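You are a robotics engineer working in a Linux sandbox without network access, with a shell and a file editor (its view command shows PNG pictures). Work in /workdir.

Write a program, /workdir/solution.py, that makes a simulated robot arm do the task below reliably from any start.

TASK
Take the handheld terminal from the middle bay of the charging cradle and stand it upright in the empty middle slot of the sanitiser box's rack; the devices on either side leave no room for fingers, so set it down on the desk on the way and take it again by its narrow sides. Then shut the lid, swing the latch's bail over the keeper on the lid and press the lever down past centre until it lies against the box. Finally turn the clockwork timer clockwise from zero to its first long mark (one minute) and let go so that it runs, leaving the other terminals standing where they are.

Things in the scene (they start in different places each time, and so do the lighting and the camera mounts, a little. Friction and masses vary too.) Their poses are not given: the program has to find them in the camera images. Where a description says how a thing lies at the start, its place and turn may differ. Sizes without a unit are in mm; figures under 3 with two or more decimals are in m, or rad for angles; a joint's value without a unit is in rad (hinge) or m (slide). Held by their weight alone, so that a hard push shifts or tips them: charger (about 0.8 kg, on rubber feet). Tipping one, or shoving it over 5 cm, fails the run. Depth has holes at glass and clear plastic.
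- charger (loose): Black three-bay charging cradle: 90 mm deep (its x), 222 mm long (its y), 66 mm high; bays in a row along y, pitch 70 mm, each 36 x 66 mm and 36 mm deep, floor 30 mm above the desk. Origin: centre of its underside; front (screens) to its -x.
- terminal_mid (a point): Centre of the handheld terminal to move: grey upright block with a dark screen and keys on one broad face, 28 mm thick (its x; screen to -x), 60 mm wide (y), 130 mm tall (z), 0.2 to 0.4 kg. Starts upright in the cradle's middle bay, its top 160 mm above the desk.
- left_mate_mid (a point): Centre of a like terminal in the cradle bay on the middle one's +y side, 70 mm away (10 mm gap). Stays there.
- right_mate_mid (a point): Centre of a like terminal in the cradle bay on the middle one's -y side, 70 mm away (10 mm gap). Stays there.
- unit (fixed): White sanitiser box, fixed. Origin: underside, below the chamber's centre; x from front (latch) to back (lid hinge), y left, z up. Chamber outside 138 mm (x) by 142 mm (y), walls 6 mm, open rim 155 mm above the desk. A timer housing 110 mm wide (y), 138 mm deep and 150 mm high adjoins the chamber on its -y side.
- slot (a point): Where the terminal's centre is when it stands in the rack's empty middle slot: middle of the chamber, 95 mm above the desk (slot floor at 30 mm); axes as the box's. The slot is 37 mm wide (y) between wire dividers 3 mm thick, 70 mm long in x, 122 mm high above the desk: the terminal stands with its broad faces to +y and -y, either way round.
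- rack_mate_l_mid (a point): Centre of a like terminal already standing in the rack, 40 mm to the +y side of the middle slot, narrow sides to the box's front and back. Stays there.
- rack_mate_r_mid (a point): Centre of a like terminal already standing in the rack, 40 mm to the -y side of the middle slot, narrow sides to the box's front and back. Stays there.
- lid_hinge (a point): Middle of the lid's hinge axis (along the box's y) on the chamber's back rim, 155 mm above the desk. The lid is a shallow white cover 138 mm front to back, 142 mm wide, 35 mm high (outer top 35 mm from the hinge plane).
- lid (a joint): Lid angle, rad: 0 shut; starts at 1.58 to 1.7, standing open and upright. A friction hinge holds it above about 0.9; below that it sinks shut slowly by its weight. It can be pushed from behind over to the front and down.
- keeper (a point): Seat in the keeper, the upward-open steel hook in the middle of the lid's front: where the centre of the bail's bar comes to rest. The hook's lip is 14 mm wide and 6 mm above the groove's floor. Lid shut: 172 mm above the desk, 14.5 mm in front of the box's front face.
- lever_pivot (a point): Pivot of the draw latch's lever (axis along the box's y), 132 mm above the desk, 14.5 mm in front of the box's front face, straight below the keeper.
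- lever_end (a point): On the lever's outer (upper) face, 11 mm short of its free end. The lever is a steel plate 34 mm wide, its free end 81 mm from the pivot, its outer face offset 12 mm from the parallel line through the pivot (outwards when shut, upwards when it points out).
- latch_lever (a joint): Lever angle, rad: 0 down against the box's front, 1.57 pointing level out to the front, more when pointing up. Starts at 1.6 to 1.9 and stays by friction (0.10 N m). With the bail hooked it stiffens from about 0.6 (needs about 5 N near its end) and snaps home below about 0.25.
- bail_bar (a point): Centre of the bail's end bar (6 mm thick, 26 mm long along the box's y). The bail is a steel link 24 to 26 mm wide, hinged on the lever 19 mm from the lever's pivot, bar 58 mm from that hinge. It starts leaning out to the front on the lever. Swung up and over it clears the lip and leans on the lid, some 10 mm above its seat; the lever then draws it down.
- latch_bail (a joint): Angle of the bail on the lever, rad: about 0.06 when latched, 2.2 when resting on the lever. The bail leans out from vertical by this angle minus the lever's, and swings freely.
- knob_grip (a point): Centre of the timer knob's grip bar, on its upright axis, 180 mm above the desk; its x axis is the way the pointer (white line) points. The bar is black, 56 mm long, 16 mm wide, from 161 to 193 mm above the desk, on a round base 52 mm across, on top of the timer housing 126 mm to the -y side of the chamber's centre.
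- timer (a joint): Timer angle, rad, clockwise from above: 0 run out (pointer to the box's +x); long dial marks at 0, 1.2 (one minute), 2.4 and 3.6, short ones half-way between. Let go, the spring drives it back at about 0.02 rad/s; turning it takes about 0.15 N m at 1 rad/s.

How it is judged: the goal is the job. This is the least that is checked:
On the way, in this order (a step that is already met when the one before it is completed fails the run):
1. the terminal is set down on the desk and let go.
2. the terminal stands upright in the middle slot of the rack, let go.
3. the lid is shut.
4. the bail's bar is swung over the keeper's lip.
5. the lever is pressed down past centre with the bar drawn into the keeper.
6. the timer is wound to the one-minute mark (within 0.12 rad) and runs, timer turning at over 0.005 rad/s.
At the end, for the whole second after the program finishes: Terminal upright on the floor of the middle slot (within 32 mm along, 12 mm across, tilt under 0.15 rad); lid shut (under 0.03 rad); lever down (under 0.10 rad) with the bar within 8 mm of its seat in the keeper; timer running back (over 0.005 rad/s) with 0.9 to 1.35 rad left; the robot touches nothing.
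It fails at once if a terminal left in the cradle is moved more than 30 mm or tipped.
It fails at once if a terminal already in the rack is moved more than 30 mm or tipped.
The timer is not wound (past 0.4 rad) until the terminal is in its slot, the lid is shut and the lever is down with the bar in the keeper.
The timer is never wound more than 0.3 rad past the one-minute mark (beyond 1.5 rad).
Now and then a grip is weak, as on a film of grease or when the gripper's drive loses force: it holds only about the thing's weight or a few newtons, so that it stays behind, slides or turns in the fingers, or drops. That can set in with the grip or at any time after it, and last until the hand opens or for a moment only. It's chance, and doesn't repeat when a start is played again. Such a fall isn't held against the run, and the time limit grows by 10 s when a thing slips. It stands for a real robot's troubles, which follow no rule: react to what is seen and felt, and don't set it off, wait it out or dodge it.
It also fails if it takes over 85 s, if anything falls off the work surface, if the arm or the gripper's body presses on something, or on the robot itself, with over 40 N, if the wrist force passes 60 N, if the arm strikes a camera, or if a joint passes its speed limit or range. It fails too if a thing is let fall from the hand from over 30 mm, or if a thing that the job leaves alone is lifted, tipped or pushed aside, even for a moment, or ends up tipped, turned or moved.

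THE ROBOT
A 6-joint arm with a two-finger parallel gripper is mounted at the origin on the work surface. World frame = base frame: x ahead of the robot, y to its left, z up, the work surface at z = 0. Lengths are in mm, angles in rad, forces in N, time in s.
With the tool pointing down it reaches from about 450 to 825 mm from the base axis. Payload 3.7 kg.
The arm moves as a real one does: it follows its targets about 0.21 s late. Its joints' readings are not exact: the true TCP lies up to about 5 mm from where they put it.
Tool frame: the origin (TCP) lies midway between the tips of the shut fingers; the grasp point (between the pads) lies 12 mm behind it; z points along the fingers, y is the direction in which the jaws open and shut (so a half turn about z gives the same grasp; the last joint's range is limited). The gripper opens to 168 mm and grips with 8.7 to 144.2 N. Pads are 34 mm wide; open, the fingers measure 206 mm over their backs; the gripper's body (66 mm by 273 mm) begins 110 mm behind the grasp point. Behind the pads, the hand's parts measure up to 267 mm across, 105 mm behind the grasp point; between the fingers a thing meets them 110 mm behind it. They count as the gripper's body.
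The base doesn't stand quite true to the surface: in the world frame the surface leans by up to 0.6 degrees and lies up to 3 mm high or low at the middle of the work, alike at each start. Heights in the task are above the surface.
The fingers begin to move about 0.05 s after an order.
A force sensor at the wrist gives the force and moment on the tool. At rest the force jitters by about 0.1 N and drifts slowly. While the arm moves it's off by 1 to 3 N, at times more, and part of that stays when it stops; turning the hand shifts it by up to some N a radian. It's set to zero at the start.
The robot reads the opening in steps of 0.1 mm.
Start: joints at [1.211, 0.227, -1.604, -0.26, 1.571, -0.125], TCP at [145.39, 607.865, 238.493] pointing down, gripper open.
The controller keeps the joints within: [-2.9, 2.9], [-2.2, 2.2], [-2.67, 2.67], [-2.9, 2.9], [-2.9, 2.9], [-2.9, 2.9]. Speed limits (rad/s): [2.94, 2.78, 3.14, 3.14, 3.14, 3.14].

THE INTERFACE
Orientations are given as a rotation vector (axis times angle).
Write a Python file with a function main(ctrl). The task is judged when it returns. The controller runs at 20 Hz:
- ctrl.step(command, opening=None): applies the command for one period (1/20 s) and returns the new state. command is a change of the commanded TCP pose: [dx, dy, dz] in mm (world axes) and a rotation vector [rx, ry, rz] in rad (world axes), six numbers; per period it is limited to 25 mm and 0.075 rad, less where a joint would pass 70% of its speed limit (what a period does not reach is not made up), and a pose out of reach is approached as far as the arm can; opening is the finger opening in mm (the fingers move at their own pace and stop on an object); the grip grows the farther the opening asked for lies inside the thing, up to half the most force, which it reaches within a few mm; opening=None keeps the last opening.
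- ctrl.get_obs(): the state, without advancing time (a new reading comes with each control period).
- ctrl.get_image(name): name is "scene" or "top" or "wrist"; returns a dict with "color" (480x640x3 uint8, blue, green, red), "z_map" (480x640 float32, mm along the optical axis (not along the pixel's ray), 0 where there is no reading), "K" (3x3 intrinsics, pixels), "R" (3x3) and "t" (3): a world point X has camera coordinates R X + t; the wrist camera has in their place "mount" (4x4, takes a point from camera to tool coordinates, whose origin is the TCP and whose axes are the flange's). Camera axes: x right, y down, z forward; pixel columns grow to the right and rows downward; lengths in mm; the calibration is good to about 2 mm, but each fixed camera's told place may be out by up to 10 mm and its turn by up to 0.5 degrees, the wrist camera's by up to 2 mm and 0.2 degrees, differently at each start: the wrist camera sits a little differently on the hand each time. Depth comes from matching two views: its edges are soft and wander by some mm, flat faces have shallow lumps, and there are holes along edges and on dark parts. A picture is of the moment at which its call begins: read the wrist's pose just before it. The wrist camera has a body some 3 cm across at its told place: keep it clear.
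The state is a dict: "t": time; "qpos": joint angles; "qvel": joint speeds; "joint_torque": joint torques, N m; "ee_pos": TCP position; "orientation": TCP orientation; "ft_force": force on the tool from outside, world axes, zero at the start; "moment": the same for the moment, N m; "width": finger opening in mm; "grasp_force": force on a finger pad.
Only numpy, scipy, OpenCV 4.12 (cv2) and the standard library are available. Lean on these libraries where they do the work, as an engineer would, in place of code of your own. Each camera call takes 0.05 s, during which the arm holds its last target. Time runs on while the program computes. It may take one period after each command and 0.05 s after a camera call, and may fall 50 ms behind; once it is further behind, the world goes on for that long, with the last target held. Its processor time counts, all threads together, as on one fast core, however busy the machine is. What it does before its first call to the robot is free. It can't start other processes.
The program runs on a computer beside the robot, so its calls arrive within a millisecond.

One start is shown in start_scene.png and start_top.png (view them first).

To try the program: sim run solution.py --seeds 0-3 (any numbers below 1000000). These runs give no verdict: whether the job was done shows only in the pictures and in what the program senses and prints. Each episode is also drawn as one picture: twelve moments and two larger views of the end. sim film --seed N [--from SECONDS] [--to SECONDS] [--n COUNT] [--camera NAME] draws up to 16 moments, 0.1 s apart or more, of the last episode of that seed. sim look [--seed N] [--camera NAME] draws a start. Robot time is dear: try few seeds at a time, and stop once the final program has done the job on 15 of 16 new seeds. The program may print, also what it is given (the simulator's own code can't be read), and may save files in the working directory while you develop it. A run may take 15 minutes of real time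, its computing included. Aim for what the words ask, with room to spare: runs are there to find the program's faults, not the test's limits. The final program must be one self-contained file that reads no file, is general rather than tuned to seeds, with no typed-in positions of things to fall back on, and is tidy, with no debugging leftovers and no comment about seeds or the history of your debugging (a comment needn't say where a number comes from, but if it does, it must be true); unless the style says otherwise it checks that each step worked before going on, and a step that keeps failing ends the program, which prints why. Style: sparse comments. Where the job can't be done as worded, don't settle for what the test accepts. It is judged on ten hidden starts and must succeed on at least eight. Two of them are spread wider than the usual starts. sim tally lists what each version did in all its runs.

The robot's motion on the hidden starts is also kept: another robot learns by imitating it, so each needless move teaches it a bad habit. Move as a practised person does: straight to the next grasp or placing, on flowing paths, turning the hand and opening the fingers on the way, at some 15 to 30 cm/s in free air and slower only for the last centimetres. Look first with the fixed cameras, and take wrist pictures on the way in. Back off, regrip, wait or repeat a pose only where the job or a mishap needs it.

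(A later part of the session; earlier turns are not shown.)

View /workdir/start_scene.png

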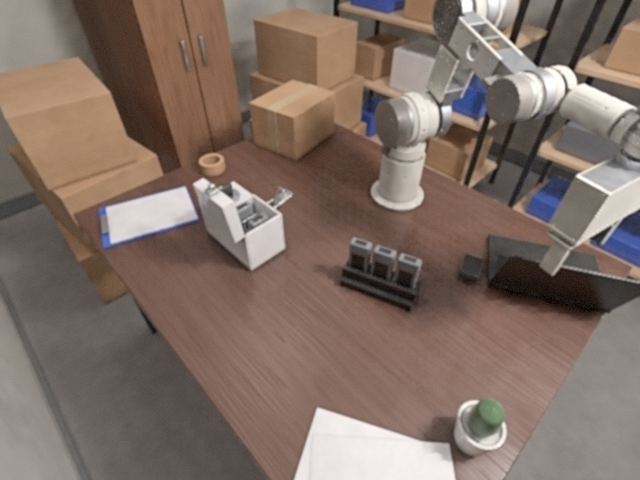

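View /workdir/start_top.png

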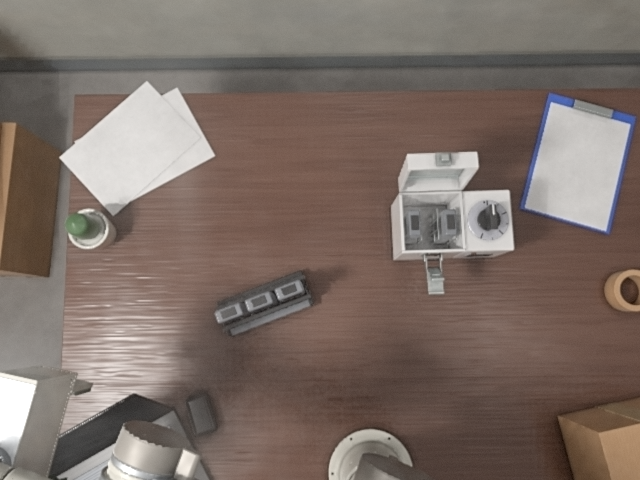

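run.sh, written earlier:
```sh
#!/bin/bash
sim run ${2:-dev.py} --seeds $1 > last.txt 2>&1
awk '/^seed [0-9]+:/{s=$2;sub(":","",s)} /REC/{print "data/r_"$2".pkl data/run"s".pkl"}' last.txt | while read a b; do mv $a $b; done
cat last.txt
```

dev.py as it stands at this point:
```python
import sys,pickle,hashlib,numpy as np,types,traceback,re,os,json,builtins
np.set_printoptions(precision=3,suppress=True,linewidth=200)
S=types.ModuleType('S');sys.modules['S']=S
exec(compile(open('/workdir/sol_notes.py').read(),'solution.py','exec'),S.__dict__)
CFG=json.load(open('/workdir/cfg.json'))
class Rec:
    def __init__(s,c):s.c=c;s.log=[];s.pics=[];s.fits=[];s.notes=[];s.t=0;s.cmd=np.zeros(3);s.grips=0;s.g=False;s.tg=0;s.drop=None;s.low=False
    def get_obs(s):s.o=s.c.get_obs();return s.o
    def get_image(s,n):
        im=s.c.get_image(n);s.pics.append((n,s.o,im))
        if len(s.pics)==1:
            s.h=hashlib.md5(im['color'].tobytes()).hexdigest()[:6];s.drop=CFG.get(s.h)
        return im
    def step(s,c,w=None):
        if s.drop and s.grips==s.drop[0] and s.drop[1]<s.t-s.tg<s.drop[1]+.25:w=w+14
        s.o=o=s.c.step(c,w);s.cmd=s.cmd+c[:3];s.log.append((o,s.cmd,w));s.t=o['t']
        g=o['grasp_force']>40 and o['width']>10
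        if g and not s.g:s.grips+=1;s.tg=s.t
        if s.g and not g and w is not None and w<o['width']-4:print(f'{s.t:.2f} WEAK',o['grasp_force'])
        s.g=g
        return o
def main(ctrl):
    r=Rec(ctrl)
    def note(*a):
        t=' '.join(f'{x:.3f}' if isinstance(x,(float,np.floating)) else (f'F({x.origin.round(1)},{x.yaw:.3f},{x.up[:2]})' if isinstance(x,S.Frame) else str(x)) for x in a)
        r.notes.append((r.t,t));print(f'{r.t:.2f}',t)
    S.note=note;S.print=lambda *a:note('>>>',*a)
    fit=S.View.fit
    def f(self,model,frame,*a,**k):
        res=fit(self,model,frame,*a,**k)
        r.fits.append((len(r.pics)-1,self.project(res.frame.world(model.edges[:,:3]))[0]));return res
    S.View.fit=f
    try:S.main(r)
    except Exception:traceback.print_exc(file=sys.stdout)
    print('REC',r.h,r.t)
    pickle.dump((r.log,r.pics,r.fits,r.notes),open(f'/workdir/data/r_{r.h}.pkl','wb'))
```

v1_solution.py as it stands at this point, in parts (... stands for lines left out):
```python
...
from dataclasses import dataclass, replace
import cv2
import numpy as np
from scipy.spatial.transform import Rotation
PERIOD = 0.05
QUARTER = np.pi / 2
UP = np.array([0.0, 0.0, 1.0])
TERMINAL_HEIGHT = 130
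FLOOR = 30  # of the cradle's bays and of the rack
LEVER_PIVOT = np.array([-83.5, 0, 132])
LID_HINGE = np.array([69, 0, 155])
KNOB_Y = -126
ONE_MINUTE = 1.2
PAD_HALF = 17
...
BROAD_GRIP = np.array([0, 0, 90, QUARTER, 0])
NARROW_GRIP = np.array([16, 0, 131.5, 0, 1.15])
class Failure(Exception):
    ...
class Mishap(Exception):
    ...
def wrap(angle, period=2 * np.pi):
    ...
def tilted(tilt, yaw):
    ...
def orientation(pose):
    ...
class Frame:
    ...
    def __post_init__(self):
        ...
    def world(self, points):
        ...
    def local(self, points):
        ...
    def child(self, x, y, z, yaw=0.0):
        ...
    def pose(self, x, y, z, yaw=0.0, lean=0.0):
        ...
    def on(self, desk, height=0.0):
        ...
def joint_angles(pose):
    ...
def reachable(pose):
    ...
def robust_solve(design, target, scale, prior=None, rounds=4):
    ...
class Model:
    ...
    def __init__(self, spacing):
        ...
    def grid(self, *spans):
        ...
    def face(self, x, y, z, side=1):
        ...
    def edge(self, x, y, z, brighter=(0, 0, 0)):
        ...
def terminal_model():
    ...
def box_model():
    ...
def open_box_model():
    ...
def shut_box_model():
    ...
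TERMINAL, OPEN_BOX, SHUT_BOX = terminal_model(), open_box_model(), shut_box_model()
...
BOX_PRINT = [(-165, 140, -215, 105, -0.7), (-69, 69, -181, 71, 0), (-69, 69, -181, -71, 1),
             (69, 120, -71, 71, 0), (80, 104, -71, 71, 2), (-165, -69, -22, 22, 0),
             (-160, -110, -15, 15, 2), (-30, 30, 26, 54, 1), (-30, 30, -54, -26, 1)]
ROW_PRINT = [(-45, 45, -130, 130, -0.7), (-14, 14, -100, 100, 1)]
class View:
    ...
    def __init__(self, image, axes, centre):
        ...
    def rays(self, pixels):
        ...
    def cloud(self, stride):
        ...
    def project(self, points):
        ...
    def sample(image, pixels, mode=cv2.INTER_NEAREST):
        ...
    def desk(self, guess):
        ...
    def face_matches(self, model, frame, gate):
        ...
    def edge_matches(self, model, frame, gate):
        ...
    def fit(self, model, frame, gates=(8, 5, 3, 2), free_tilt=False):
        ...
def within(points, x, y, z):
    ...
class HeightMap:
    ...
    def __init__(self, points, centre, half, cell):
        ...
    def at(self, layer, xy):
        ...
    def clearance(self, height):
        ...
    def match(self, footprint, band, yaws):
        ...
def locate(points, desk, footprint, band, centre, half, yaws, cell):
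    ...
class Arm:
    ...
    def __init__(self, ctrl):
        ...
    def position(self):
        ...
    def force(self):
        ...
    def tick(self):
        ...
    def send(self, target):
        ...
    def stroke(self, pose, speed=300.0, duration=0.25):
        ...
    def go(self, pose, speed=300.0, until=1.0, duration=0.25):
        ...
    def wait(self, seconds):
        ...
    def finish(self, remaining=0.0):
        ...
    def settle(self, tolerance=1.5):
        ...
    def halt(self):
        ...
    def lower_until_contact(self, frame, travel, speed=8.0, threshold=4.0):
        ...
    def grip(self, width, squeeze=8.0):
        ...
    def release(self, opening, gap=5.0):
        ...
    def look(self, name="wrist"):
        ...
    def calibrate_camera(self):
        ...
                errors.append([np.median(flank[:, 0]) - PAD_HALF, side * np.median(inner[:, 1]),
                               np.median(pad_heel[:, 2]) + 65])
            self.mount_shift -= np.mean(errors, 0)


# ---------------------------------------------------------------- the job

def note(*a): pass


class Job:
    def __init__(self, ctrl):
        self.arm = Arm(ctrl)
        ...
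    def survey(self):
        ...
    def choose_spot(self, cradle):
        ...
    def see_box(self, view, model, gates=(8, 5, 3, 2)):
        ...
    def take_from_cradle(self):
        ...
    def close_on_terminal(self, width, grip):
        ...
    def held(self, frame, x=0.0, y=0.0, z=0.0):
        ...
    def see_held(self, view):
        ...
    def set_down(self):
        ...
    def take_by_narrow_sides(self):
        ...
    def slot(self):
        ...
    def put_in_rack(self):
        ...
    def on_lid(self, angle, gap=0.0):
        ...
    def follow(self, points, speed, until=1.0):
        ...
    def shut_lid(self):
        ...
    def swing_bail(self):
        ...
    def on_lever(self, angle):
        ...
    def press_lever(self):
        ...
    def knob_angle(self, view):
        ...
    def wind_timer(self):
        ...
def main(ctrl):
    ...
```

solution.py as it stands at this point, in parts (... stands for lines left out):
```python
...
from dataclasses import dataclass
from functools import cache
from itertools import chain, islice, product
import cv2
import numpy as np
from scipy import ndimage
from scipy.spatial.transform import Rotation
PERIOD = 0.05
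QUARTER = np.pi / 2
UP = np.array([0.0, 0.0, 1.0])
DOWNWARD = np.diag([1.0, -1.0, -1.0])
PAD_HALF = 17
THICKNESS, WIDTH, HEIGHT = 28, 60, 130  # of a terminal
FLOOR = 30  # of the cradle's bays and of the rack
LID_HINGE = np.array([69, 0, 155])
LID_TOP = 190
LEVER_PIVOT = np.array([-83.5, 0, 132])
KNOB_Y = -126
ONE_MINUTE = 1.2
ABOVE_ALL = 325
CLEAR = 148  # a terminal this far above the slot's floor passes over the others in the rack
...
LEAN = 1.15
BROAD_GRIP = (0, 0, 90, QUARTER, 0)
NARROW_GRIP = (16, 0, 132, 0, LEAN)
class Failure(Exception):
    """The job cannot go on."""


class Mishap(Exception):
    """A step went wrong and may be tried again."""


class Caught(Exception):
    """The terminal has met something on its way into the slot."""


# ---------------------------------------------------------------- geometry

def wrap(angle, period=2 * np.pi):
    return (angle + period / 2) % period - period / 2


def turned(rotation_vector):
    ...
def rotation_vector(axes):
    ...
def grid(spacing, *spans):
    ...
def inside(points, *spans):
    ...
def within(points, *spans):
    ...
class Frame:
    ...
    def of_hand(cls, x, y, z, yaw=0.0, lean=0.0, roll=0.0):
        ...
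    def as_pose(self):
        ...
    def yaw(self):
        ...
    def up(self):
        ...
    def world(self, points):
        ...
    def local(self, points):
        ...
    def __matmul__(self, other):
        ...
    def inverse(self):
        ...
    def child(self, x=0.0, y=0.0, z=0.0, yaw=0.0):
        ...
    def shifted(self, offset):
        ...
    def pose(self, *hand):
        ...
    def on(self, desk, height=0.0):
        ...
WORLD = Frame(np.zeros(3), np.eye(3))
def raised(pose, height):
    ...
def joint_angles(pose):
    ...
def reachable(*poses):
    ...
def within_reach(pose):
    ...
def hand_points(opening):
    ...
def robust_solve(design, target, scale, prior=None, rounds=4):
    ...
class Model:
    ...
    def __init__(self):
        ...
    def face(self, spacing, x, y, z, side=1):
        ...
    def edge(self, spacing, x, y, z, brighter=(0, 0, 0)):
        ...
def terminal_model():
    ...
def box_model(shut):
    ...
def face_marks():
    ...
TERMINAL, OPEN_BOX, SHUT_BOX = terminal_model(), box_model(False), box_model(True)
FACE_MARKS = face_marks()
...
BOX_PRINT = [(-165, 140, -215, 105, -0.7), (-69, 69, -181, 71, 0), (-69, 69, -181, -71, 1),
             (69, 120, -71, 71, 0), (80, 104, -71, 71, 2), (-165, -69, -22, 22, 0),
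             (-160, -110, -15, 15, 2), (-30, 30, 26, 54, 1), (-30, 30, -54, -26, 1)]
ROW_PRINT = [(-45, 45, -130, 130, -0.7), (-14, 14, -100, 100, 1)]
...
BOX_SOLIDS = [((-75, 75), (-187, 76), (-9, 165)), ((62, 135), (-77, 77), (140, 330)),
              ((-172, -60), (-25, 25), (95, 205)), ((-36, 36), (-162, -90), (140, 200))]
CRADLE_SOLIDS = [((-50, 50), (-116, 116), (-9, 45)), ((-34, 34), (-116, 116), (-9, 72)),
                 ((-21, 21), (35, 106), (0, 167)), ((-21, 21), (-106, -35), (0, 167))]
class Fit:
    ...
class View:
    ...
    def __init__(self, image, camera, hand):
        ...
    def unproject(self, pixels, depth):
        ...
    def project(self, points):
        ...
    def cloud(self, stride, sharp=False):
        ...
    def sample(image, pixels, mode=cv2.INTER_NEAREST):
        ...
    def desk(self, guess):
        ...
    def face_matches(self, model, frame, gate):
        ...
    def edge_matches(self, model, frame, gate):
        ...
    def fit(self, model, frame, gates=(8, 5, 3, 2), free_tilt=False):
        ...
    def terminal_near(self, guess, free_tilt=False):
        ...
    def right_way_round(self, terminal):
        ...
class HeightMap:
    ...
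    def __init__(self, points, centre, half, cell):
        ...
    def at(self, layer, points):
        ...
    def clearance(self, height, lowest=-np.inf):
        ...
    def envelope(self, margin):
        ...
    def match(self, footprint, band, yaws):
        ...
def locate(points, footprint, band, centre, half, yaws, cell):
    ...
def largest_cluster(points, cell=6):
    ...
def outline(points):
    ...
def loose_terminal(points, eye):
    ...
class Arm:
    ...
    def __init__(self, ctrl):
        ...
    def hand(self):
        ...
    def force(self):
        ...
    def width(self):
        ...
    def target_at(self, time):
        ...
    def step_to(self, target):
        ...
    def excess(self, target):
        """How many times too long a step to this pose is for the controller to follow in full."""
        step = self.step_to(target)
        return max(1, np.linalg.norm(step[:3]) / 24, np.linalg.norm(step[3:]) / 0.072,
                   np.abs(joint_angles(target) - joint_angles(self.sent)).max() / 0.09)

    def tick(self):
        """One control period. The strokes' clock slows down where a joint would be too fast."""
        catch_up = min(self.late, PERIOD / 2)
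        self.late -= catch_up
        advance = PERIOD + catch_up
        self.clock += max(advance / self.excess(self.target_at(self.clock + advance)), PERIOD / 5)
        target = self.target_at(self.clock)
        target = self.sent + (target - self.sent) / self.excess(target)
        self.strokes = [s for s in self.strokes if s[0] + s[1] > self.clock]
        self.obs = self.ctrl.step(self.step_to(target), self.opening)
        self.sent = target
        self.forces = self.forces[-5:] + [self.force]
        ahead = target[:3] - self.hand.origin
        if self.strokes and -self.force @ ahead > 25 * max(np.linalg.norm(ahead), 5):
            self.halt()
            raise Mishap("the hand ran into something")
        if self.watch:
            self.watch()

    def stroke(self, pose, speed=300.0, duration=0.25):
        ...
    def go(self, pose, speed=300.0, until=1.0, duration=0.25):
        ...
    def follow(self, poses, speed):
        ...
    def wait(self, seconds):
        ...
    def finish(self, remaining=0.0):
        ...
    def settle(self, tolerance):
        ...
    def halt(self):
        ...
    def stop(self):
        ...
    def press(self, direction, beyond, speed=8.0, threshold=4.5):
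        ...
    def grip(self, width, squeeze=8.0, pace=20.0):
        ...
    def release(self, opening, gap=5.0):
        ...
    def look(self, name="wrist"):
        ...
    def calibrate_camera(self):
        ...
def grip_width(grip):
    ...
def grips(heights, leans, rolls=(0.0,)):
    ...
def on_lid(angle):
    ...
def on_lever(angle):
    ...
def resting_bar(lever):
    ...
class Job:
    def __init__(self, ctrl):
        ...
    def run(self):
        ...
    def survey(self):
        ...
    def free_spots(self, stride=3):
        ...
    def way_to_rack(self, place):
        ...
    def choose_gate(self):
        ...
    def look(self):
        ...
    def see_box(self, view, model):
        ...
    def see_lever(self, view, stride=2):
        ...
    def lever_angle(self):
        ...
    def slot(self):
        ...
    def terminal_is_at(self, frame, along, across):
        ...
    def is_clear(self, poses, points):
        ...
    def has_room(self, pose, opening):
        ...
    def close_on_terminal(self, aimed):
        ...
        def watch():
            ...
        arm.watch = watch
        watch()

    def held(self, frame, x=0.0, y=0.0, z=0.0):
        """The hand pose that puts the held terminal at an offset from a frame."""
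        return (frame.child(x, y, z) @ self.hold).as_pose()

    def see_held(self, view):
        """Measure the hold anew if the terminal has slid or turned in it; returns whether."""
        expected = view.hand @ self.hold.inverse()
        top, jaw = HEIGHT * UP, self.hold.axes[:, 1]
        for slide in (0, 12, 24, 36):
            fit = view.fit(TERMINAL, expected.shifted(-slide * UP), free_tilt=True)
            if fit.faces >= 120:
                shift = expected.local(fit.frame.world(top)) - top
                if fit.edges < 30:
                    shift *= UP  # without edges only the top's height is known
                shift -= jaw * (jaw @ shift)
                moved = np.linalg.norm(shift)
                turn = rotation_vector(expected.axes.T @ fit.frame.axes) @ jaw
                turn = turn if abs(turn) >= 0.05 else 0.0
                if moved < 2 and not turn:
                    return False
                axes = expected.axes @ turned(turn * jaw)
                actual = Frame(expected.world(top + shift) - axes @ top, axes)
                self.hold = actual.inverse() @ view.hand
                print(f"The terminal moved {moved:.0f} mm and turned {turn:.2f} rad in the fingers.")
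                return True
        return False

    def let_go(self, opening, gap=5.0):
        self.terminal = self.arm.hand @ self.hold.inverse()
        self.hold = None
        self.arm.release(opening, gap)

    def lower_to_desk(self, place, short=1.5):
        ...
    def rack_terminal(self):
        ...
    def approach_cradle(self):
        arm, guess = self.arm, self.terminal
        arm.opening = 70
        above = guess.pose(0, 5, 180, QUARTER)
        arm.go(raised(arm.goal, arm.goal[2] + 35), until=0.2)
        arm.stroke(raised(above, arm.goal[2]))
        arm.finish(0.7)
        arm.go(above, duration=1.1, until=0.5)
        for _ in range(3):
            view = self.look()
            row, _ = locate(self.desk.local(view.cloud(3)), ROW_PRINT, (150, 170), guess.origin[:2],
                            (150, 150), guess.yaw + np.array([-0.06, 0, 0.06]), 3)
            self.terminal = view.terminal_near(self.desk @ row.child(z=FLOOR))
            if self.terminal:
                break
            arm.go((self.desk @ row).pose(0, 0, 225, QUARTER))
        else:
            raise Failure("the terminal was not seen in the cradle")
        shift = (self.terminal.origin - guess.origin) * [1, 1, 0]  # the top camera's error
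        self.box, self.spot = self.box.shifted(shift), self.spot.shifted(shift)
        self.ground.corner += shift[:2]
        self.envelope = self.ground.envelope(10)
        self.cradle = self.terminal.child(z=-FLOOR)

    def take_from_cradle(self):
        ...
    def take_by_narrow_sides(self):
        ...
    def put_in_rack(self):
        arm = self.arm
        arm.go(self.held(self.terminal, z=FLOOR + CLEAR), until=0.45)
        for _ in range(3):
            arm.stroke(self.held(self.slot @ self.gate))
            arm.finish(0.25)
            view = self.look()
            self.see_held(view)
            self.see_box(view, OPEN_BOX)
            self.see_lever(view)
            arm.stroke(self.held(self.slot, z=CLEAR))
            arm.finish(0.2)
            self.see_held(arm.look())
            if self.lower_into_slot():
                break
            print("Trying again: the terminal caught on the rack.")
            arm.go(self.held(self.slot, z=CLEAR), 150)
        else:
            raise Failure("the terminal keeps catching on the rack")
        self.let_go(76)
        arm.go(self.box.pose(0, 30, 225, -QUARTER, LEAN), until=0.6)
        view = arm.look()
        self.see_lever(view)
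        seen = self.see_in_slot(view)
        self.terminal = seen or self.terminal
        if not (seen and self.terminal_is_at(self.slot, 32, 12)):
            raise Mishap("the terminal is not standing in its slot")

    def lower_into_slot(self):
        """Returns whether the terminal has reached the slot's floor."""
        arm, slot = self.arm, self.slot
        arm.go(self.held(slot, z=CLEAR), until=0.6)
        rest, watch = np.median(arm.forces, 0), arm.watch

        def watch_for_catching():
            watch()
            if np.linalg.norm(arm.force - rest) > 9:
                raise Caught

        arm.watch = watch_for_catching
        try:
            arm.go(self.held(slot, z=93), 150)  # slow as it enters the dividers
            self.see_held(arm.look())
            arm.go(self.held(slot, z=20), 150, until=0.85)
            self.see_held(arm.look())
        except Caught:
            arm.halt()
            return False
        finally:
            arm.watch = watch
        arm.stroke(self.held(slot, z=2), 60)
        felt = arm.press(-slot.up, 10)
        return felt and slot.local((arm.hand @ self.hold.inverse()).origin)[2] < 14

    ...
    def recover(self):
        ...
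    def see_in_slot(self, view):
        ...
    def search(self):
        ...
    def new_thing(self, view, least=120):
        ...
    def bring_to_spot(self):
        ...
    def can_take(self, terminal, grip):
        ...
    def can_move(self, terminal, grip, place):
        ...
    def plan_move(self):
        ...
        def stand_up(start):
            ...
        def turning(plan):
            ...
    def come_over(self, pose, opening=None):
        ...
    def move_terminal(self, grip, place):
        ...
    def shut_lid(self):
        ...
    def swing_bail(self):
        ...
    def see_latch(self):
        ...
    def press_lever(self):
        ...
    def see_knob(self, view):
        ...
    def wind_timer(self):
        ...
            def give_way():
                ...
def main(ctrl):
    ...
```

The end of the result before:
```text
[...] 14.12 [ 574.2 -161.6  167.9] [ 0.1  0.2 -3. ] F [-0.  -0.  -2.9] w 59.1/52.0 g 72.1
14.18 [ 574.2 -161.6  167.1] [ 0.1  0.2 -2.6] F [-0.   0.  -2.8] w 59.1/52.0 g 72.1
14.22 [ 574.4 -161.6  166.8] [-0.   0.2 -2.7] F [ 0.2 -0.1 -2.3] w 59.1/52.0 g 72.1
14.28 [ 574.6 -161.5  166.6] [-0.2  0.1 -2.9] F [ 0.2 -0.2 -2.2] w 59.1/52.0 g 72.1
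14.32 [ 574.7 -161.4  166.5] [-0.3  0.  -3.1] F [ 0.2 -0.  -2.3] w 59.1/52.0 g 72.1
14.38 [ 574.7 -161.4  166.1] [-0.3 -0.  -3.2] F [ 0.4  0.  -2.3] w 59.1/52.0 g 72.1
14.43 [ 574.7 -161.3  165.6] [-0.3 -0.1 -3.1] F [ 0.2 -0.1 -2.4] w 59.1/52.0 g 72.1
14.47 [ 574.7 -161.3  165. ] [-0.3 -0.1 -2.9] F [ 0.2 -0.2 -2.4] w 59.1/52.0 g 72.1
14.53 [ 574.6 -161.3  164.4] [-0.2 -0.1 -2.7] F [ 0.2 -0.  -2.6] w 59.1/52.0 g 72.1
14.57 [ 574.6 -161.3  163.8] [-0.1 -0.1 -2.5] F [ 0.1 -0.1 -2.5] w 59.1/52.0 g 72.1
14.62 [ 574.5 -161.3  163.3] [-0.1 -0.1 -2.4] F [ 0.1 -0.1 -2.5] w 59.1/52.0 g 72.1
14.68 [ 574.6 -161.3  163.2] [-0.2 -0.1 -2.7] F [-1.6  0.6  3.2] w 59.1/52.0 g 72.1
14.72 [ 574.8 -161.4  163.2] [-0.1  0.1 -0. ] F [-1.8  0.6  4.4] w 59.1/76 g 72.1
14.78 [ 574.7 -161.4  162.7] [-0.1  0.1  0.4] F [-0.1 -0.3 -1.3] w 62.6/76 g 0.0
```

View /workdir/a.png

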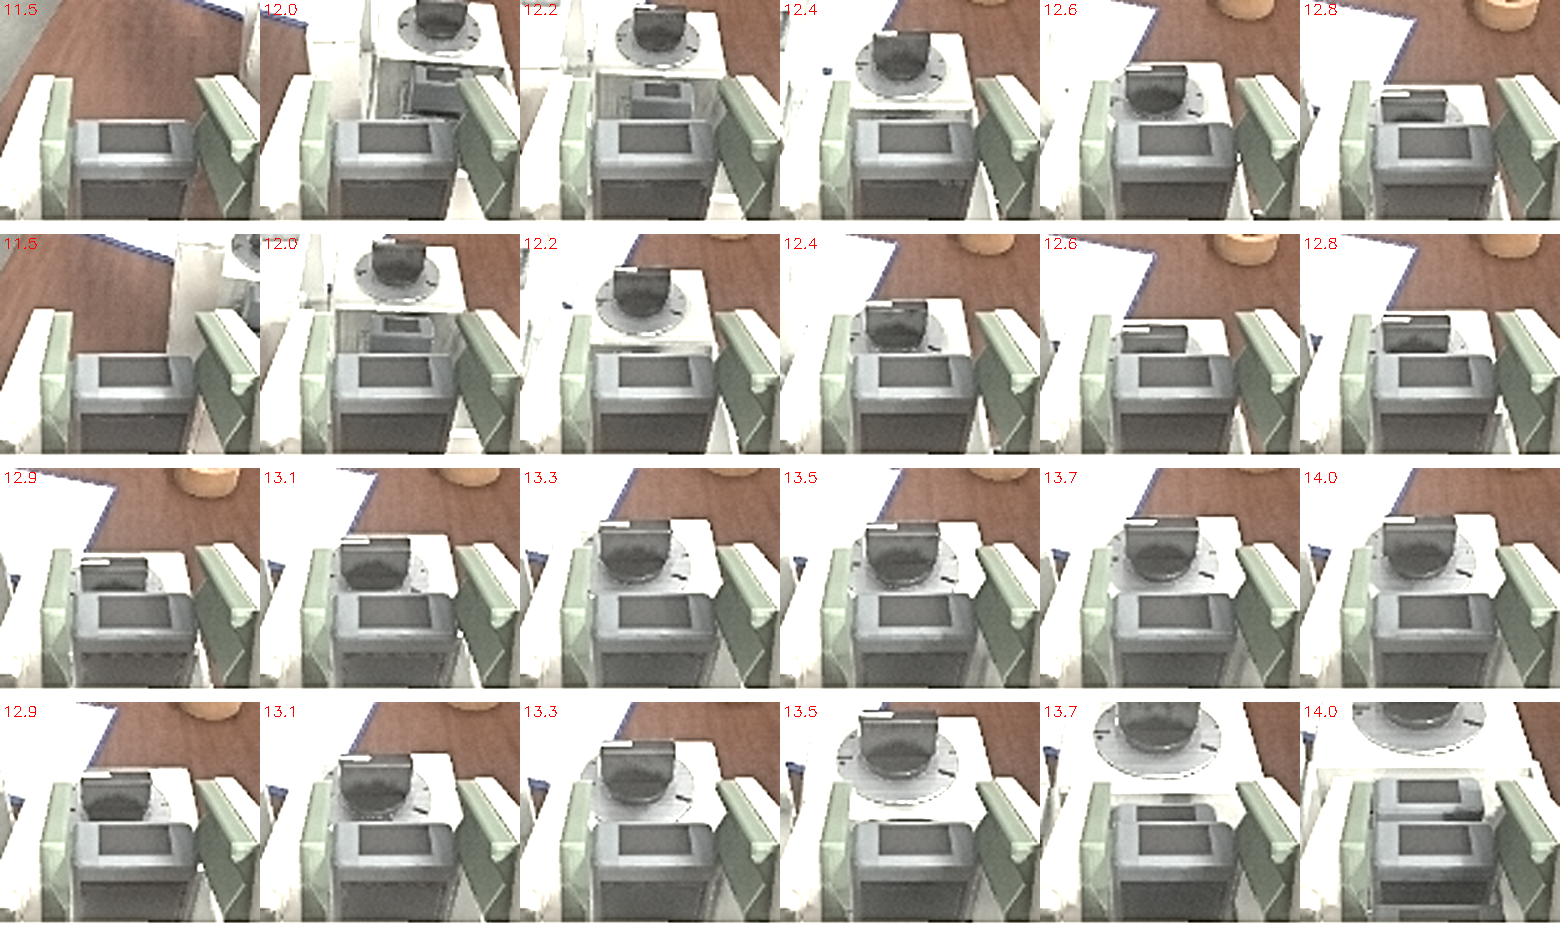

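```bash
cd /workdir && python3 - <<'E'
for f in ('solution.py','sol_notes.py'):
    s=open(f).read();dev=f!='solution.py'
    def rep(a,b):
        global s
        assert s.count(a)==1,(f,a);s=s.replace(a,b)
    def span(a,b,new):
        global s
        i=s.index(a);k=s.index(b,i);s=s[:i]+new+s[k:]
    rep('''class Caught(Exception):
    """The terminal has met something on its way into the slot."""


''','' if dev else '''class Blocked(Mishap):
    """The hand, or the thing in it, has met something."""


''')
    if dev:rep('def note(*a): pass','class Blocked(Mishap): pass\ndef note(*a): pass')
    rep('''        self.obs = self.ctrl.step(self.step_to(target), self.opening)
''','''        step = self.step_to(target)
        self.obs = self.ctrl.step(step, self.opening)
''')
    rep('''        if self.strokes and -self.force @ ahead > 25 * max(np.linalg.norm(ahead), 5):
            self.halt()
            raise Mishap("the hand ran into something")''','''        pushing = self.strokes and self.force @ step[:3] < 0
        if pushing and -self.force @ ahead > 25 * max(np.linalg.norm(ahead), 5):
            self.halt()
            raise Blocked("the hand ran into something")''')
    span('    def see_held(self, view):','    def let_go(','''    def slip(self, view):
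        """How far the terminal's top has shifted in the fingers, and its turn about the jaw axis."""
        expected = view.hand @ self.hold.inverse()
        jaw = self.hold.axes[:, 1]
        for slide in (0, 12, 24, 36):
            fit = view.fit(TERMINAL, expected.shifted(-slide * UP), free_tilt=True)
'''+('''            note('held', slide, expected.local(fit.frame.world([0, 0, 130])) - [0, 0, 130], rotation_vector(expected.axes.T @ fit.frame.axes), fit.faces, fit.edges)
''' if dev else '')+'''            if fit.faces >= 120:
                seen = expected.inverse() @ fit.frame
                shift = seen.world(HEIGHT * UP) - HEIGHT * UP
                if fit.edges < 30:
                    shift *= UP  # without edges only the top's height is known
                return shift - jaw * (jaw @ shift), rotation_vector(seen.axes) @ jaw
        return np.zeros(3), 0.0

    def allow_for(self, shift, turn):
        axes = turned(turn * self.hold.axes[:, 1])
        self.hold = Frame(shift + HEIGHT * (UP - axes[:, 2]), axes).inverse() @ self.hold

    def see_held(self, view):
        """Allow for it if the terminal has slid or turned in the fingers; returns whether."""
        shift, turn = self.slip(view)
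        moved, turn = np.linalg.norm(shift), turn if abs(turn) >= 0.05 else 0.0
        if moved < 2 and not turn:
            return False
        print(f"The terminal moved {moved:.0f} mm and turned {turn:.2f} rad in the fingers.")
        self.allow_for(shift, turn)
        return True

''')
    span('''        for _ in range(3):
            arm.stroke(self.held(self.slot @ self.gate))''','        self.let_go(76)','''        arm.stroke(self.held(self.slot @ self.gate))
        arm.finish(0.25)
        view = self.look()
        self.see_held(view)
        self.see_box(view, OPEN_BOX)
        self.see_lever(view)
        arm.stroke(self.held(self.slot, z=CLEAR))
        arm.finish(0.2)
        self.see_held(arm.look())
        arm.go(self.held(self.slot, z=CLEAR), until=0.6)
        guesses = [0.04, 0.08, 0.0]  # a turn too small to see is tried one way, then the other
        while not self.lower_into_slot():
            arm.go(self.held(self.slot, z=MOUTH + 8), 150)
            arm.settle(1.5)
            if not guesses:
                raise Failure("the terminal keeps catching on the rack")
            print("Trying again: the terminal caught on the rack.")
            shift, turn = self.slip(arm.look())
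            self.allow_for(shift, np.copysign(max(abs(turn), guesses.pop(0)), turn))
''')
    rep('''        arm.go(self.held(slot, z=CLEAR), until=0.6)
        rest,''','''        rest,''')
    rep('raise Caught','raise Blocked')
    rep('except Caught','except Blocked')
    rep('''            arm.go(self.held(slot, z=93), 150)  # slow as it enters the dividers
            self.see_held(arm.look())
''','''            arm.go(self.held(slot, z=MOUTH), 150, until=0.8)
            if self.see_held(arm.look()):
                arm.go(self.held(slot, z=MOUTH))
            arm.go(self.held(slot, z=MOUTH - 26), 60, until=0.9)
''')
    rep('''in the rack

# Grips''','''in the rack
MOUTH = 102  # and this far above it, it is about to enter between the dividers

# Grips''')
    open(f,'w').write(s)
E
sed 's/^    try:S.main(r)/    import inject;inject.patch(S,r)\n    try:S.main(r)/; s/^import sys,pickle/import sys;sys.path.insert(0,"\/workdir")\nimport sys,pickle/' dev.py > dev2.py
cat > inject.py <<'E'
import numpy as np
def patch(S,r):
    J=S.Job;low=J.lower_into_slot;see=J.see_held;st={'n':0}
    def lower(self):
        st['n']+=1
        if st['n']>1:return low(self)
        mode={'6b3d4a':'a','0578ce':'b'}.get(r.h,'c')
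        if mode=='c':self.box=self.box.child(y=6.5)
        else:self.allow_for(np.zeros(3),.055 if mode=='a' else -.055)
        print('inject',mode)
        J.see_held=lambda s,v:False
        try:return low(self)
        finally:J.see_held=see
    J.lower_into_slot=lower
    def stop(self):raise S.Failure('test over')
    J.shut_lid=stop
E
./run.sh 404,301,107 dev2.py | grep -v 'lever \|seebox'
```

```text
seed 404: ran (18.06 s, 0.16 s of it while the program computed)
  peaks (forces smoothed over 0.04 s; joint_speed as a share of its limit): {'wrist_N': 27.08, 'joint_speed': 0.5}
  printed:
    0.00 survey F([ 571.8 -140.     0. ],0.028,[0. 0.]) F([532. 168.   0.],-0.192,[0. 0.]) F([762. 106.   0.],-1.243,[0. 0.])
    3.06 term [  0.574  -1.231 130.115] [-0.    -0.    -0.014] 167 38
    4.26 hold [0.875 0.681 2.405] 27.740 72.023
    4.76 held 0 [ 0.132  0.272 -0.044] [-0.005  0.016  0.001] 184 38
    5.91 held 0 [ 0.119  0.199 -0.327] [-0.009  0.009 -0.005] 184 38
    6.26 held 0 [ 0.133  0.237 -0.209] [-0.005  0.007 -0.006] 183 38
    7.26 down [0.117 0.81  0.023]
    9.71 term [ -1.901  -0.081 130.301] [-0.  0. -0.] 248 38
    10.36 hold [-0.045 -0.041  0.217] 59.130 72.096
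    11.66 held 0 [0.113 0.002 0.022] [0.008 0.008 0.007] 249 38
    12.16 held 0 [0.242 0.031 0.058] [-0.009  0.007  0.005] 248 38
    inject a
    13.76 >>> Trying again: the terminal caught on the rack.
    13.76 held 0 [ 0.272  0.006 -0.039] [-0.002  0.067  0.004] 248 38
    13.96 held 0 [ 0.036  0.012 -0.119] [-0.012 -0.004  0.01 ] 242 38
    15.06 held 0 [-0.112  0.022  0.053] [-0.012 -0.008  0.005] 243 38
    16.16 seated [0.053 0.236 0.041]
    16.66 term [  1.503   0.46  130.191] [-0.014 -0.022 -0.005] 208 38
    16.76 >>> Stopped: test over.
    REC 6b3d4a 16.7583
seed 301: ran (17.52 s, 0.07 s of it while the program computed)
  peaks (forces smoothed over 0.04 s; joint_speed as a share of its limit): {'wrist_N': 25.83, 'joint_speed': 0.57}
  printed:
    0.00 survey F([ 580.  -178.6    0. ],0.182,[0. 0.]) F([488. 378.   0.],0.050,[0. 0.]) F([546.  52.   0.],-1.389,[0. 0.])
    2.08 term [  2.138  -1.543 130.222] [-0. -0. -0.] 174 37
    3.52 hold [0.298 0.296 0.963] 27.740 72.002
    4.03 held 0 [-3.932  0.571 -0.028] [ 0.003 -0.018 -0.234] 163 16
    5.67 held 0 [-0.336  0.28   0.001] [-0.002 -0.014  0.013] 181 38
    6.03 held 0 [-0.309  0.339  0.006] [ 0.008 -0.025  0.014] 179 38
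    7.03 down [0.158 1.079 0.097]
    9.62 term [ -1.314   0.779 130.127] [ 0.     0.    -0.005] 253 37
    10.28 hold [-0.111 -0.017  0.519] 59.276 72.085
    11.07 held 0 [0.302 0.32  0.153] [0.005 0.018 0.005] 238 38
    11.62 held 0 [0.327 0.334 0.164] [0.002 0.012 0.006] 237 38
    inject b
    13.12 >>> Trying again: the terminal caught on the rack.
    13.12 held 0 [0.387 0.329 0.195] [-0.004 -0.033 -0.004] 243 38
    13.32 held 0 [-0.189  0.298 -0.241] [ 0.004  0.    -0.001] 235 37
    14.43 held 0 [ 0.054  0.304 -0.065] [0.003 0.007 0.001] 239 38
    15.62 seated [0.68  0.264 0.164]
    16.12 term [  0.943   0.294 129.999] [ 0.005 -0.014 -0.003] 208 38
    16.23 >>> Stopped: test over.
    REC 0578ce 16.225
seed 107: ran (18.61 s, 0.06 s of it while the program computed)
  peaks (forces smoothed over 0.04 s; joint_speed as a share of its limit): {'wrist_N': 24.29, 'joint_speed': 0.57}
  printed:
    0.00 survey F([ 585.5 -153.7    0. ],0.088,[0. 0.]) F([402. 208.   0.],0.800,[0. 0.]) F([600. 124.   0.],-1.483,[0. 0.])
    2.41 term [ -1.5    -0.457 130.727] [ 0.    -0.     0.009] 176 38
    3.86 hold [ 0.447 -0.351  1.077] 27.740 72.060
    4.36 held 0 [-0.371 -0.777  0.049] [-0.    -0.011 -0.001] 186 38
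    6.86 held 0 [-0.372 -0.732  0.064] [ 0.001 -0.016 -0.001] 183 38
    7.21 held 0 [-0.342 -0.701  0.055] [ 0.004 -0.003 -0.001] 185 38
    8.16 down [-0.19   0.737  0.307]
    10.76 term [ -0.769  -0.664 130.376] [-0.     0.     0.002] 249 38
    11.41 hold [-0.095  0.259  1.084] 59.130 72.104
    12.31 held 0 [0.288 0.391 0.165] [-0.029  0.014  0.004] 246 38
    12.86 held 0 [0.5   0.37  0.083] [-0.025  0.017  0.011] 245 38
    inject c
    14.36 >>> Trying again: the terminal caught on the rack.
    14.36 held 0 [0.193 0.362 0.237] [-0.013  0.013  0.004] 246 38
    14.56 held 0 [ 0.11   0.377 -0.104] [-0.026 -0.026  0.009] 242 38
    15.66 held 0 [ 0.022  0.367 -0.086] [-0.013 -0.032 -0.004] 245 38
    16.76 seated [0.241 0.312 0.305]
    17.21 term [  9.976   0.252 130.195] [-0.013  0.018  0.008] 200 38
    17.31 >>> Stopped: test over.
    REC 9cd281 17.3083
seed 107 drawn, picture: /workdir/pics/film_96_107.png
seed 301 drawn, picture: /workdir/pics/film_96_301.png
seed 404 drawn, picture: /workdir/pics/film_96_404.png
3 run
```

```bash
cd /workdir && diff <(grep -v '^ *note(' sol_notes.py) solution.py; awk 'length>104{print FNR": "length}' solution.py; md5sum solution.py; sim run solution.py --seeds 500-503
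```

```text
48,49c48,49
< class Blocked(Mishap): pass
< def note(*a): pass
---
> class Blocked(Mishap):
>     """The hand, or the thing in it, has met something."""
260c260
<     """The terminal's front and back at 1 mm a pixel, bottom row first, without their borders."""
---
>     """Pictures of the terminal's front and back, 1 mm a pixel, bottom row first, borders cut off."""
1086,1087c1086,1087
<         found = (view.terminal_near(self.slot.child(y=y), free_tilt=True) for y in (0, 14, -14, 28, -28))
<         return next(filter(None, found), None)
---
>         guesses = (self.slot.child(y=y) for y in (0, 14, -14, 28, -28))
>         return next(filter(None, (view.terminal_near(g, free_tilt=True) for g in guesses)), None)
1293c1293
<         """Points in the box's frame, without those of the shut fingers."""
---
>         """A wrist picture's points in the box's frame, without those of the shut fingers."""
1296c1296,1297
<         return self.box.local(points[~inside(view.hand.local(points), (-30, 22), (-24, 24), (-300, 20))])
---
>         fingers = inside(view.hand.local(points), (-30, 22), (-24, 24), (-300, 20))
>         return self.box.local(points[~fingers])
b9acc32055ed5db99a62f1d22a05c256  solution.py
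seed 500: ran (29.35 s, 0.1 s of it while the program computed)
  peaks (forces smoothed over 0.04 s; joint_speed as a share of its limit): {'wrist_N': 14.89, 'joint_speed': 0.57}
  printed:
    The terminal moved 3 mm and turned 0.00 rad in the fingers.
    Done.
seed 501: ran (32.02 s, 0.17 s of it while the program computed)
  peaks (forces smoothed over 0.04 s; joint_speed as a share of its limit): {'wrist_N': 18.24, 'joint_speed': 0.57}
  printed:
    Trying again: the grip is weak.
    The terminal moved 3 mm and turned 0.00 rad in the fingers.
    Done.
seed 502: ran (29.14 s, 0.09 s of it while the program computed)
  peaks (forces smoothed over 0.04 s; joint_speed as a share of its limit): {'wrist_N': 17.52, 'joint_speed': 0.57}
  printed:
    The terminal moved 2 mm and turned 0.00 rad in the fingers.
    Done.
seed 503: ran (29.37 s, 0.12 s of it while the program computed)
  peaks (forces smoothed over 0.04 s; joint_speed as a share of its limit): {'wrist_N': 11.75, 'joint_speed': 0.57}
  printed:
    Done.
seed 500 drawn, picture: /workdir/pics/film_100_500.png
seed 501 drawn, picture: /workdir/pics/film_100_501.png
seed 502 drawn, picture: /workdir/pics/film_100_502.png
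seed 503 drawn, picture: /workdir/pics/film_100_503.png
4 run
```

```bash
cd /workdir && cat > inject.py <<'E'
def patch(S,r):
    def stop(self):raise S.Failure('test over')
    S.Job.shut_lid=stop
E
./run.sh 500,502 dev2.py | grep -v 'lever \|seebox'
```

```text
seed 500: ran (17.44 s, 0.09 s of it while the program computed)
  peaks (forces smoothed over 0.04 s; joint_speed as a share of its limit): {'wrist_N': 7.58, 'joint_speed': 0.57}
  printed:
    0.00 survey F([ 593.1 -107.2    0. ],-0.037,[0. 0.]) F([542. 418.   0.],1.000,[0. 0.]) F([564. 106.   0.],-1.607,[0. 0.])
    2.24 term [ -0.334  -3.676 130.618] [-0.     0.    -0.018] 170 18
    2.24 outline [0.682 2.114] [  1.992 -55.07 ] [22.765  0.823]
    3.69 hold [ 0.449 -0.029  0.965] 27.740 71.898
    4.19 held 0 [-2.378 -2.252  0.373] [-0.003 -0.011 -0.132] 177 17
    7.09 held 0 [ 0.274 -2.539  0.451] [-0.002  0.002 -0.003] 185 38
    7.09 >>> The terminal moved 3 mm and turned 0.00 rad in the fingers.
    7.44 held 0 [0.223 0.016 0.094] [-0.002 -0.022 -0.003] 179 38
    8.34 down [-0.163  0.645  0.736]
    10.94 term [ -2.119   0.02  130.577] [0.    0.    0.008] 249 38
    11.59 hold [-0.164 -0.015  0.978] 59.130 72.085
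    12.34 held 0 [ 0.191 -0.038 -0.169] [-0.     0.014  0.004] 237 38
    12.84 held 0 [ 0.259 -0.051 -0.056] [ 0.005  0.015 -0.   ] 241 38
    13.34 held 0 [ 0.209 -0.046 -0.063] [ 0.009  0.009 -0.012] 244 38
    14.44 held 0 [ 0.083 -0.02  -0.008] [ 0.     0.004 -0.001] 247 38
    15.54 seated [ 0.041  0.228 -0.012]
    16.04 term [ -0.065   0.379 129.949] [ 0.004 -0.022  0.014] 208 38
    16.14 >>> Stopped: test over.
    REC 8f8508 16.1417
seed 502: ran (17.45 s, 0.05 s of it while the program computed)
  peaks (forces smoothed over 0.04 s; joint_speed as a share of its limit): {'wrist_N': 9.75, 'joint_speed': 0.57}
  printed:
    0.00 survey F([ 577.9 -149.4    0. ],-0.009,[0. 0.]) F([436. 324.   0.],0.950,[0. 0.]) F([528.  52.   0.],-1.580,[0. 0.])
    2.05 term [ -0.172  -2.353 129.939] [-0.     0.     0.003] 176 38
    3.50 hold [ 0.512 -0.081  1.019] 27.740 71.985
    4.00 held 0 [ 0.249 -0.683 -0.615] [ 0.001 -0.004 -0.002] 182 38
    6.80 held 0 [ 0.245 -0.895 -0.617] [0.001 0.    0.001] 185 38
    7.15 held 0 [ 0.209 -1.057 -0.556] [0.01  0.004 0.003] 183 38
    8.15 down [ 0.035  1.018 -0.03 ]
    10.80 term [ -2.616  -0.89  129.69 ] [0.   0.   0.01] 223 38
    11.50 hold [-0.202  0.137  0.962] 59.130 72.093
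    12.25 held 0 [ 0.773 -0.244 -0.087] [ 0.004  0.03  -0.006] 228 38
    12.75 held 0 [ 0.695 -0.224 -0.125] [ 0.003  0.02  -0.008] 229 38
    13.25 held 0 [ 0.351 -0.215  0.003] [0.004 0.012 0.001] 230 38
    14.35 held 0 [ 0.639 -0.234 -0.127] [ 0.008  0.026 -0.004] 232 38
    15.55 seated [ 0.272  0.514 -0.378]
    16.05 term [  0.154   0.263 129.763] [ 0.001  0.001 -0.009] 212 38
    16.15 >>> Stopped: test over.
    REC 752532 16.15
seed 500 drawn, picture: /workdir/pics/film_102_500.png
seed 502 drawn, picture: /workdir/pics/film_102_502.png
2 run
```

```bash
cd /workdir && sim run solution.py --seeds 504-507
```

```text
seed 504: ran (30.22 s, 0.07 s of it while the program computed)
  peaks (forces smoothed over 0.04 s; joint_speed as a share of its limit): {'wrist_N': 12.02, 'joint_speed': 0.57}
  printed:
    Done.
seed 505: ran (30.05 s, 0.05 s of it while the program computed)
  peaks (forces smoothed over 0.04 s; joint_speed as a share of its limit): {'wrist_N': 18.64, 'joint_speed': 0.57}
  printed:
    Done.
seed 506: ran (29.43 s, 0.13 s of it while the program computed)
  peaks (forces smoothed over 0.04 s; joint_speed as a share of its limit): {'wrist_N': 18.78, 'joint_speed': 0.57}
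  printed:
    Done.
seed 507: ran (28.14 s, 0.14 s of it while the program computed)
  peaks (forces smoothed over 0.04 s; joint_speed as a share of its limit): {'wrist_N': 15.75, 'joint_speed': 0.56}
  printed:
    Done.
seed 504 drawn, picture: /workdir/pics/film_106_504.png
seed 505 drawn, picture: /workdir/pics/film_106_505.png
seed 506 drawn, picture: /workdir/pics/film_106_506.png
seed 507 drawn, picture: /workdir/pics/film_106_507.png
4 run
```

```bash
cd /workdir && sim run solution.py --seeds 508-511
```

```text
seed 508: ran (29.9 s, 0.55 s of it while the program computed)
  peaks (forces smoothed over 0.04 s; joint_speed as a share of its limit): {'wrist_N': 17.72, 'joint_speed': 0.56}
  printed:
    Done.
seed 509: ran (27.95 s, 0.1 s of it while the program computed)
  peaks (forces smoothed over 0.04 s; joint_speed as a share of its limit): {'wrist_N': 19.08, 'joint_speed': 0.57}
  printed:
    Done.
seed 510: ran (33.1 s, 0.15 s of it while the program computed)
  peaks (forces smoothed over 0.04 s; joint_speed as a share of its limit): {'wrist_N': 18.05, 'joint_speed': 0.57}
  printed:
    Trying again: the grip is weak.
    Done.
seed 511: ran (29.93 s, 0.08 s of it while the program computed)
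  peaks (forces smoothed over 0.04 s; joint_speed as a share of its limit): {'wrist_N': 16.45, 'joint_speed': 0.57}
  printed:
    The terminal moved 2 mm and turned 0.00 rad in the fingers.
    Done.
seed 508 drawn, picture: /workdir/pics/film_110_508.png
seed 509 drawn, picture: /workdir/pics/film_110_509.png
seed 510 drawn, picture: /workdir/pics/film_110_510.png
seed 511 drawn, picture: /workdir/pics/film_110_511.png
4 run
```

```bash
cd /workdir && sim run solution.py --seeds 512-515; python3 - <<'E'
import cv2,numpy as np,glob,os
T=[]
for n in range(500,516):
    fs=sorted(glob.glob(f'pics/film_*_{n}.png'),key=os.path.getmtime);im=cv2.imread(fs[0])
    w=cv2.resize(im[810:1010,200:440],(168,140));t=cv2.resize(im[760:1000,720:1140],(245,140))
    x=cv2.resize(np.hstack([w,t]),None,fx=1.15,fy=1.15);cv2.putText(x,str(n),(2,16),0,.6,(0,255,255),2);T.append(x)
cv2.imwrite('a.png',np.vstack([np.hstack(T[i:i+4]) for i in range(0,16,4)]))
E
```

View /workdir/a.png

```text
seed 512: ran (29.12 s, 0.37 s of it while the program computed)
  peaks (forces smoothed over 0.04 s; joint_speed as a share of its limit): {'wrist_N': 17.47, 'joint_speed': 0.57}
  printed:
    Done.
seed 513: ran (29.76 s, 0.71 s of it while the program computed)
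  peaks (forces smoothed over 0.04 s; joint_speed as a share of its limit): {'wrist_N': 14.84, 'joint_speed': 0.55}
  printed:
    Done.
seed 514: ran (29.26 s, 0.06 s of it while the program computed)
  peaks (forces smoothed over 0.04 s; joint_speed as a share of its limit): {'wrist_N': 16.66, 'joint_speed': 0.57}
  printed:
    Done.
seed 515: ran (29.81 s, 0.06 s of it while the program computed)
  peaks (forces smoothed over 0.04 s; joint_speed as a share of its limit): {'wrist_N': 16.4, 'joint_speed': 0.57}
  printed:
    Done.
seed 512 drawn, picture: /workdir/pics/film_114_512.png
seed 513 drawn, picture: /workdir/pics/film_114_513.png
seed 514 drawn, picture: /workdir/pics/film_114_514.png
seed 515 drawn, picture: /workdir/pics/film_114_515.png
4 run
```

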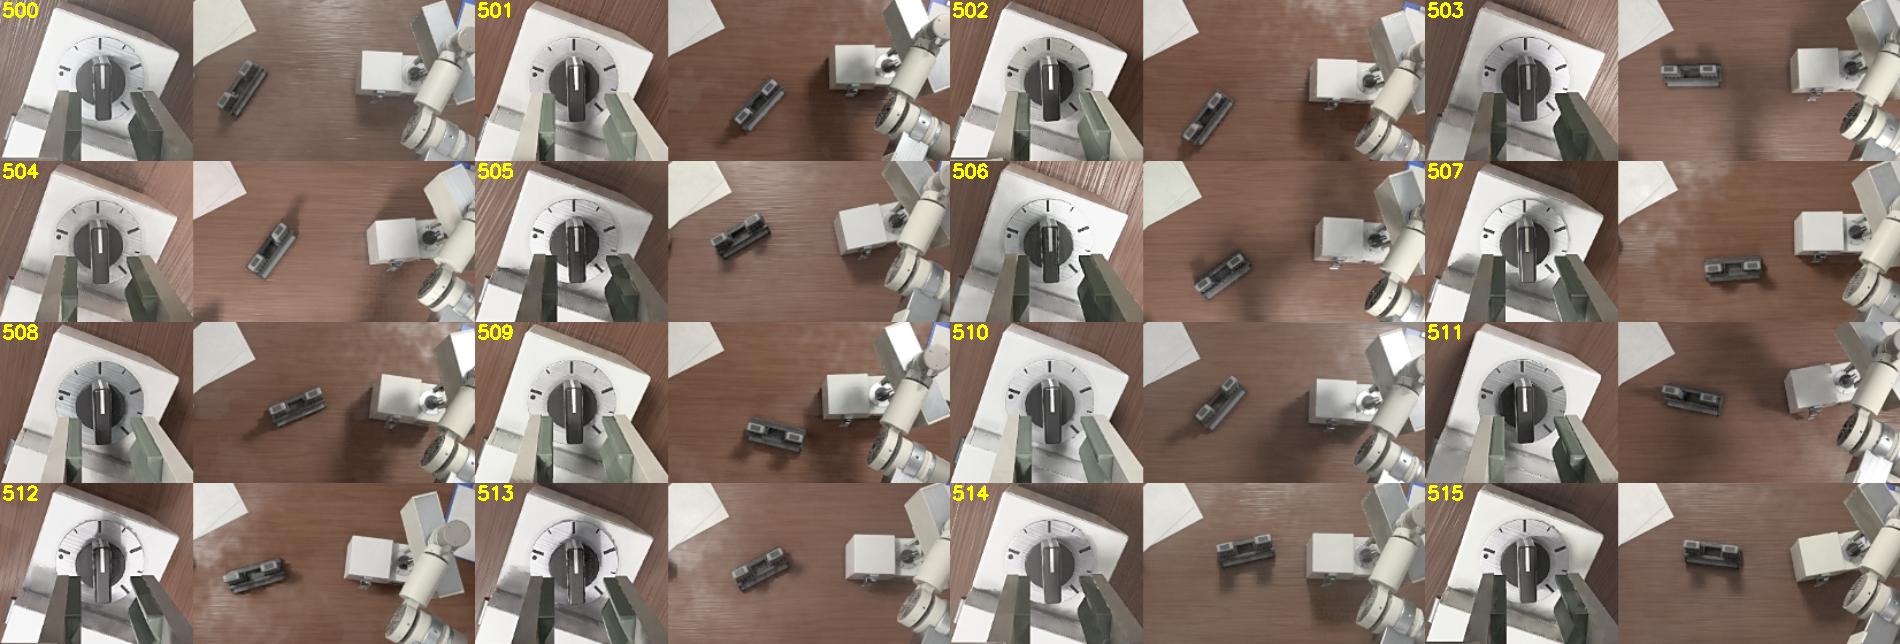

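```bash
cd /workdir && md5sum solution.py; grep -nE 'open\(|note|seed|debug|pickle' solution.py; sim tally | tail -22
```

```text
b9acc32055ed5db99a62f1d22a05c256  solution.py
version 1, probe0.py: 8 runs, on seeds 0-7; peak wrist force 0 N, highest fall 0 mm, largest shift of a thing to be left alone 0 mm
version 2, probe1.py: 1 runs, on seeds 0; peak wrist force 2 N, highest fall 0 mm, largest shift of a thing to be left alone 0 mm
version 3, dev.py: 3 runs, on seeds 0-1; peak wrist force 13 N, highest fall 0 mm, largest shift of a thing to be left alone 0 mm
version 4, dev.py: 31 runs, on seeds 2-19; peak wrist force 61 N, highest fall 150 mm, largest shift of a thing to be left alone 2 mm
version 5, after.py: 1 runs, on seeds 20; peak wrist force 13 N, highest fall 0 mm, largest shift of a thing to be left alone 0 mm
version 6, solution.py: 8 runs, on seeds 100-107; peak wrist force 20 N, highest fall 0 mm, largest shift of a thing to be left alone 0 mm
version 7, dev.py: 5 runs, on seeds 107,217,301,404; peak wrist force 19 N, highest fall 0 mm, largest shift of a thing to be left alone 0 mm
version 8, snap.py: 24 runs, on seeds 200-223; peak wrist force 0 N, highest fall 0 mm, largest shift of a thing to be left alone 0 mm
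version 9, solution.py: 4 runs, on seeds 300-303; peak wrist force 18 N, highest fall 0 mm, largest shift of a thing to be left alone 0 mm
version 10, solution.py: 8 runs, on seeds 400-407; peak wrist force 50 N, highest fall 0 mm, largest shift of a thing to be left alone 1 mm
version 11, dev2.py: 5 runs, on seeds 107,301,404,500,502; peak wrist force 27 N, highest fall 0 mm, largest shift of a thing to be left alone 0 mm
version 12, solution.py as it stands: 16 runs, on seeds 500-515; peak wrist force 19 N, highest fall 0 mm, largest shift of a thing to be left alone 0 mm
```

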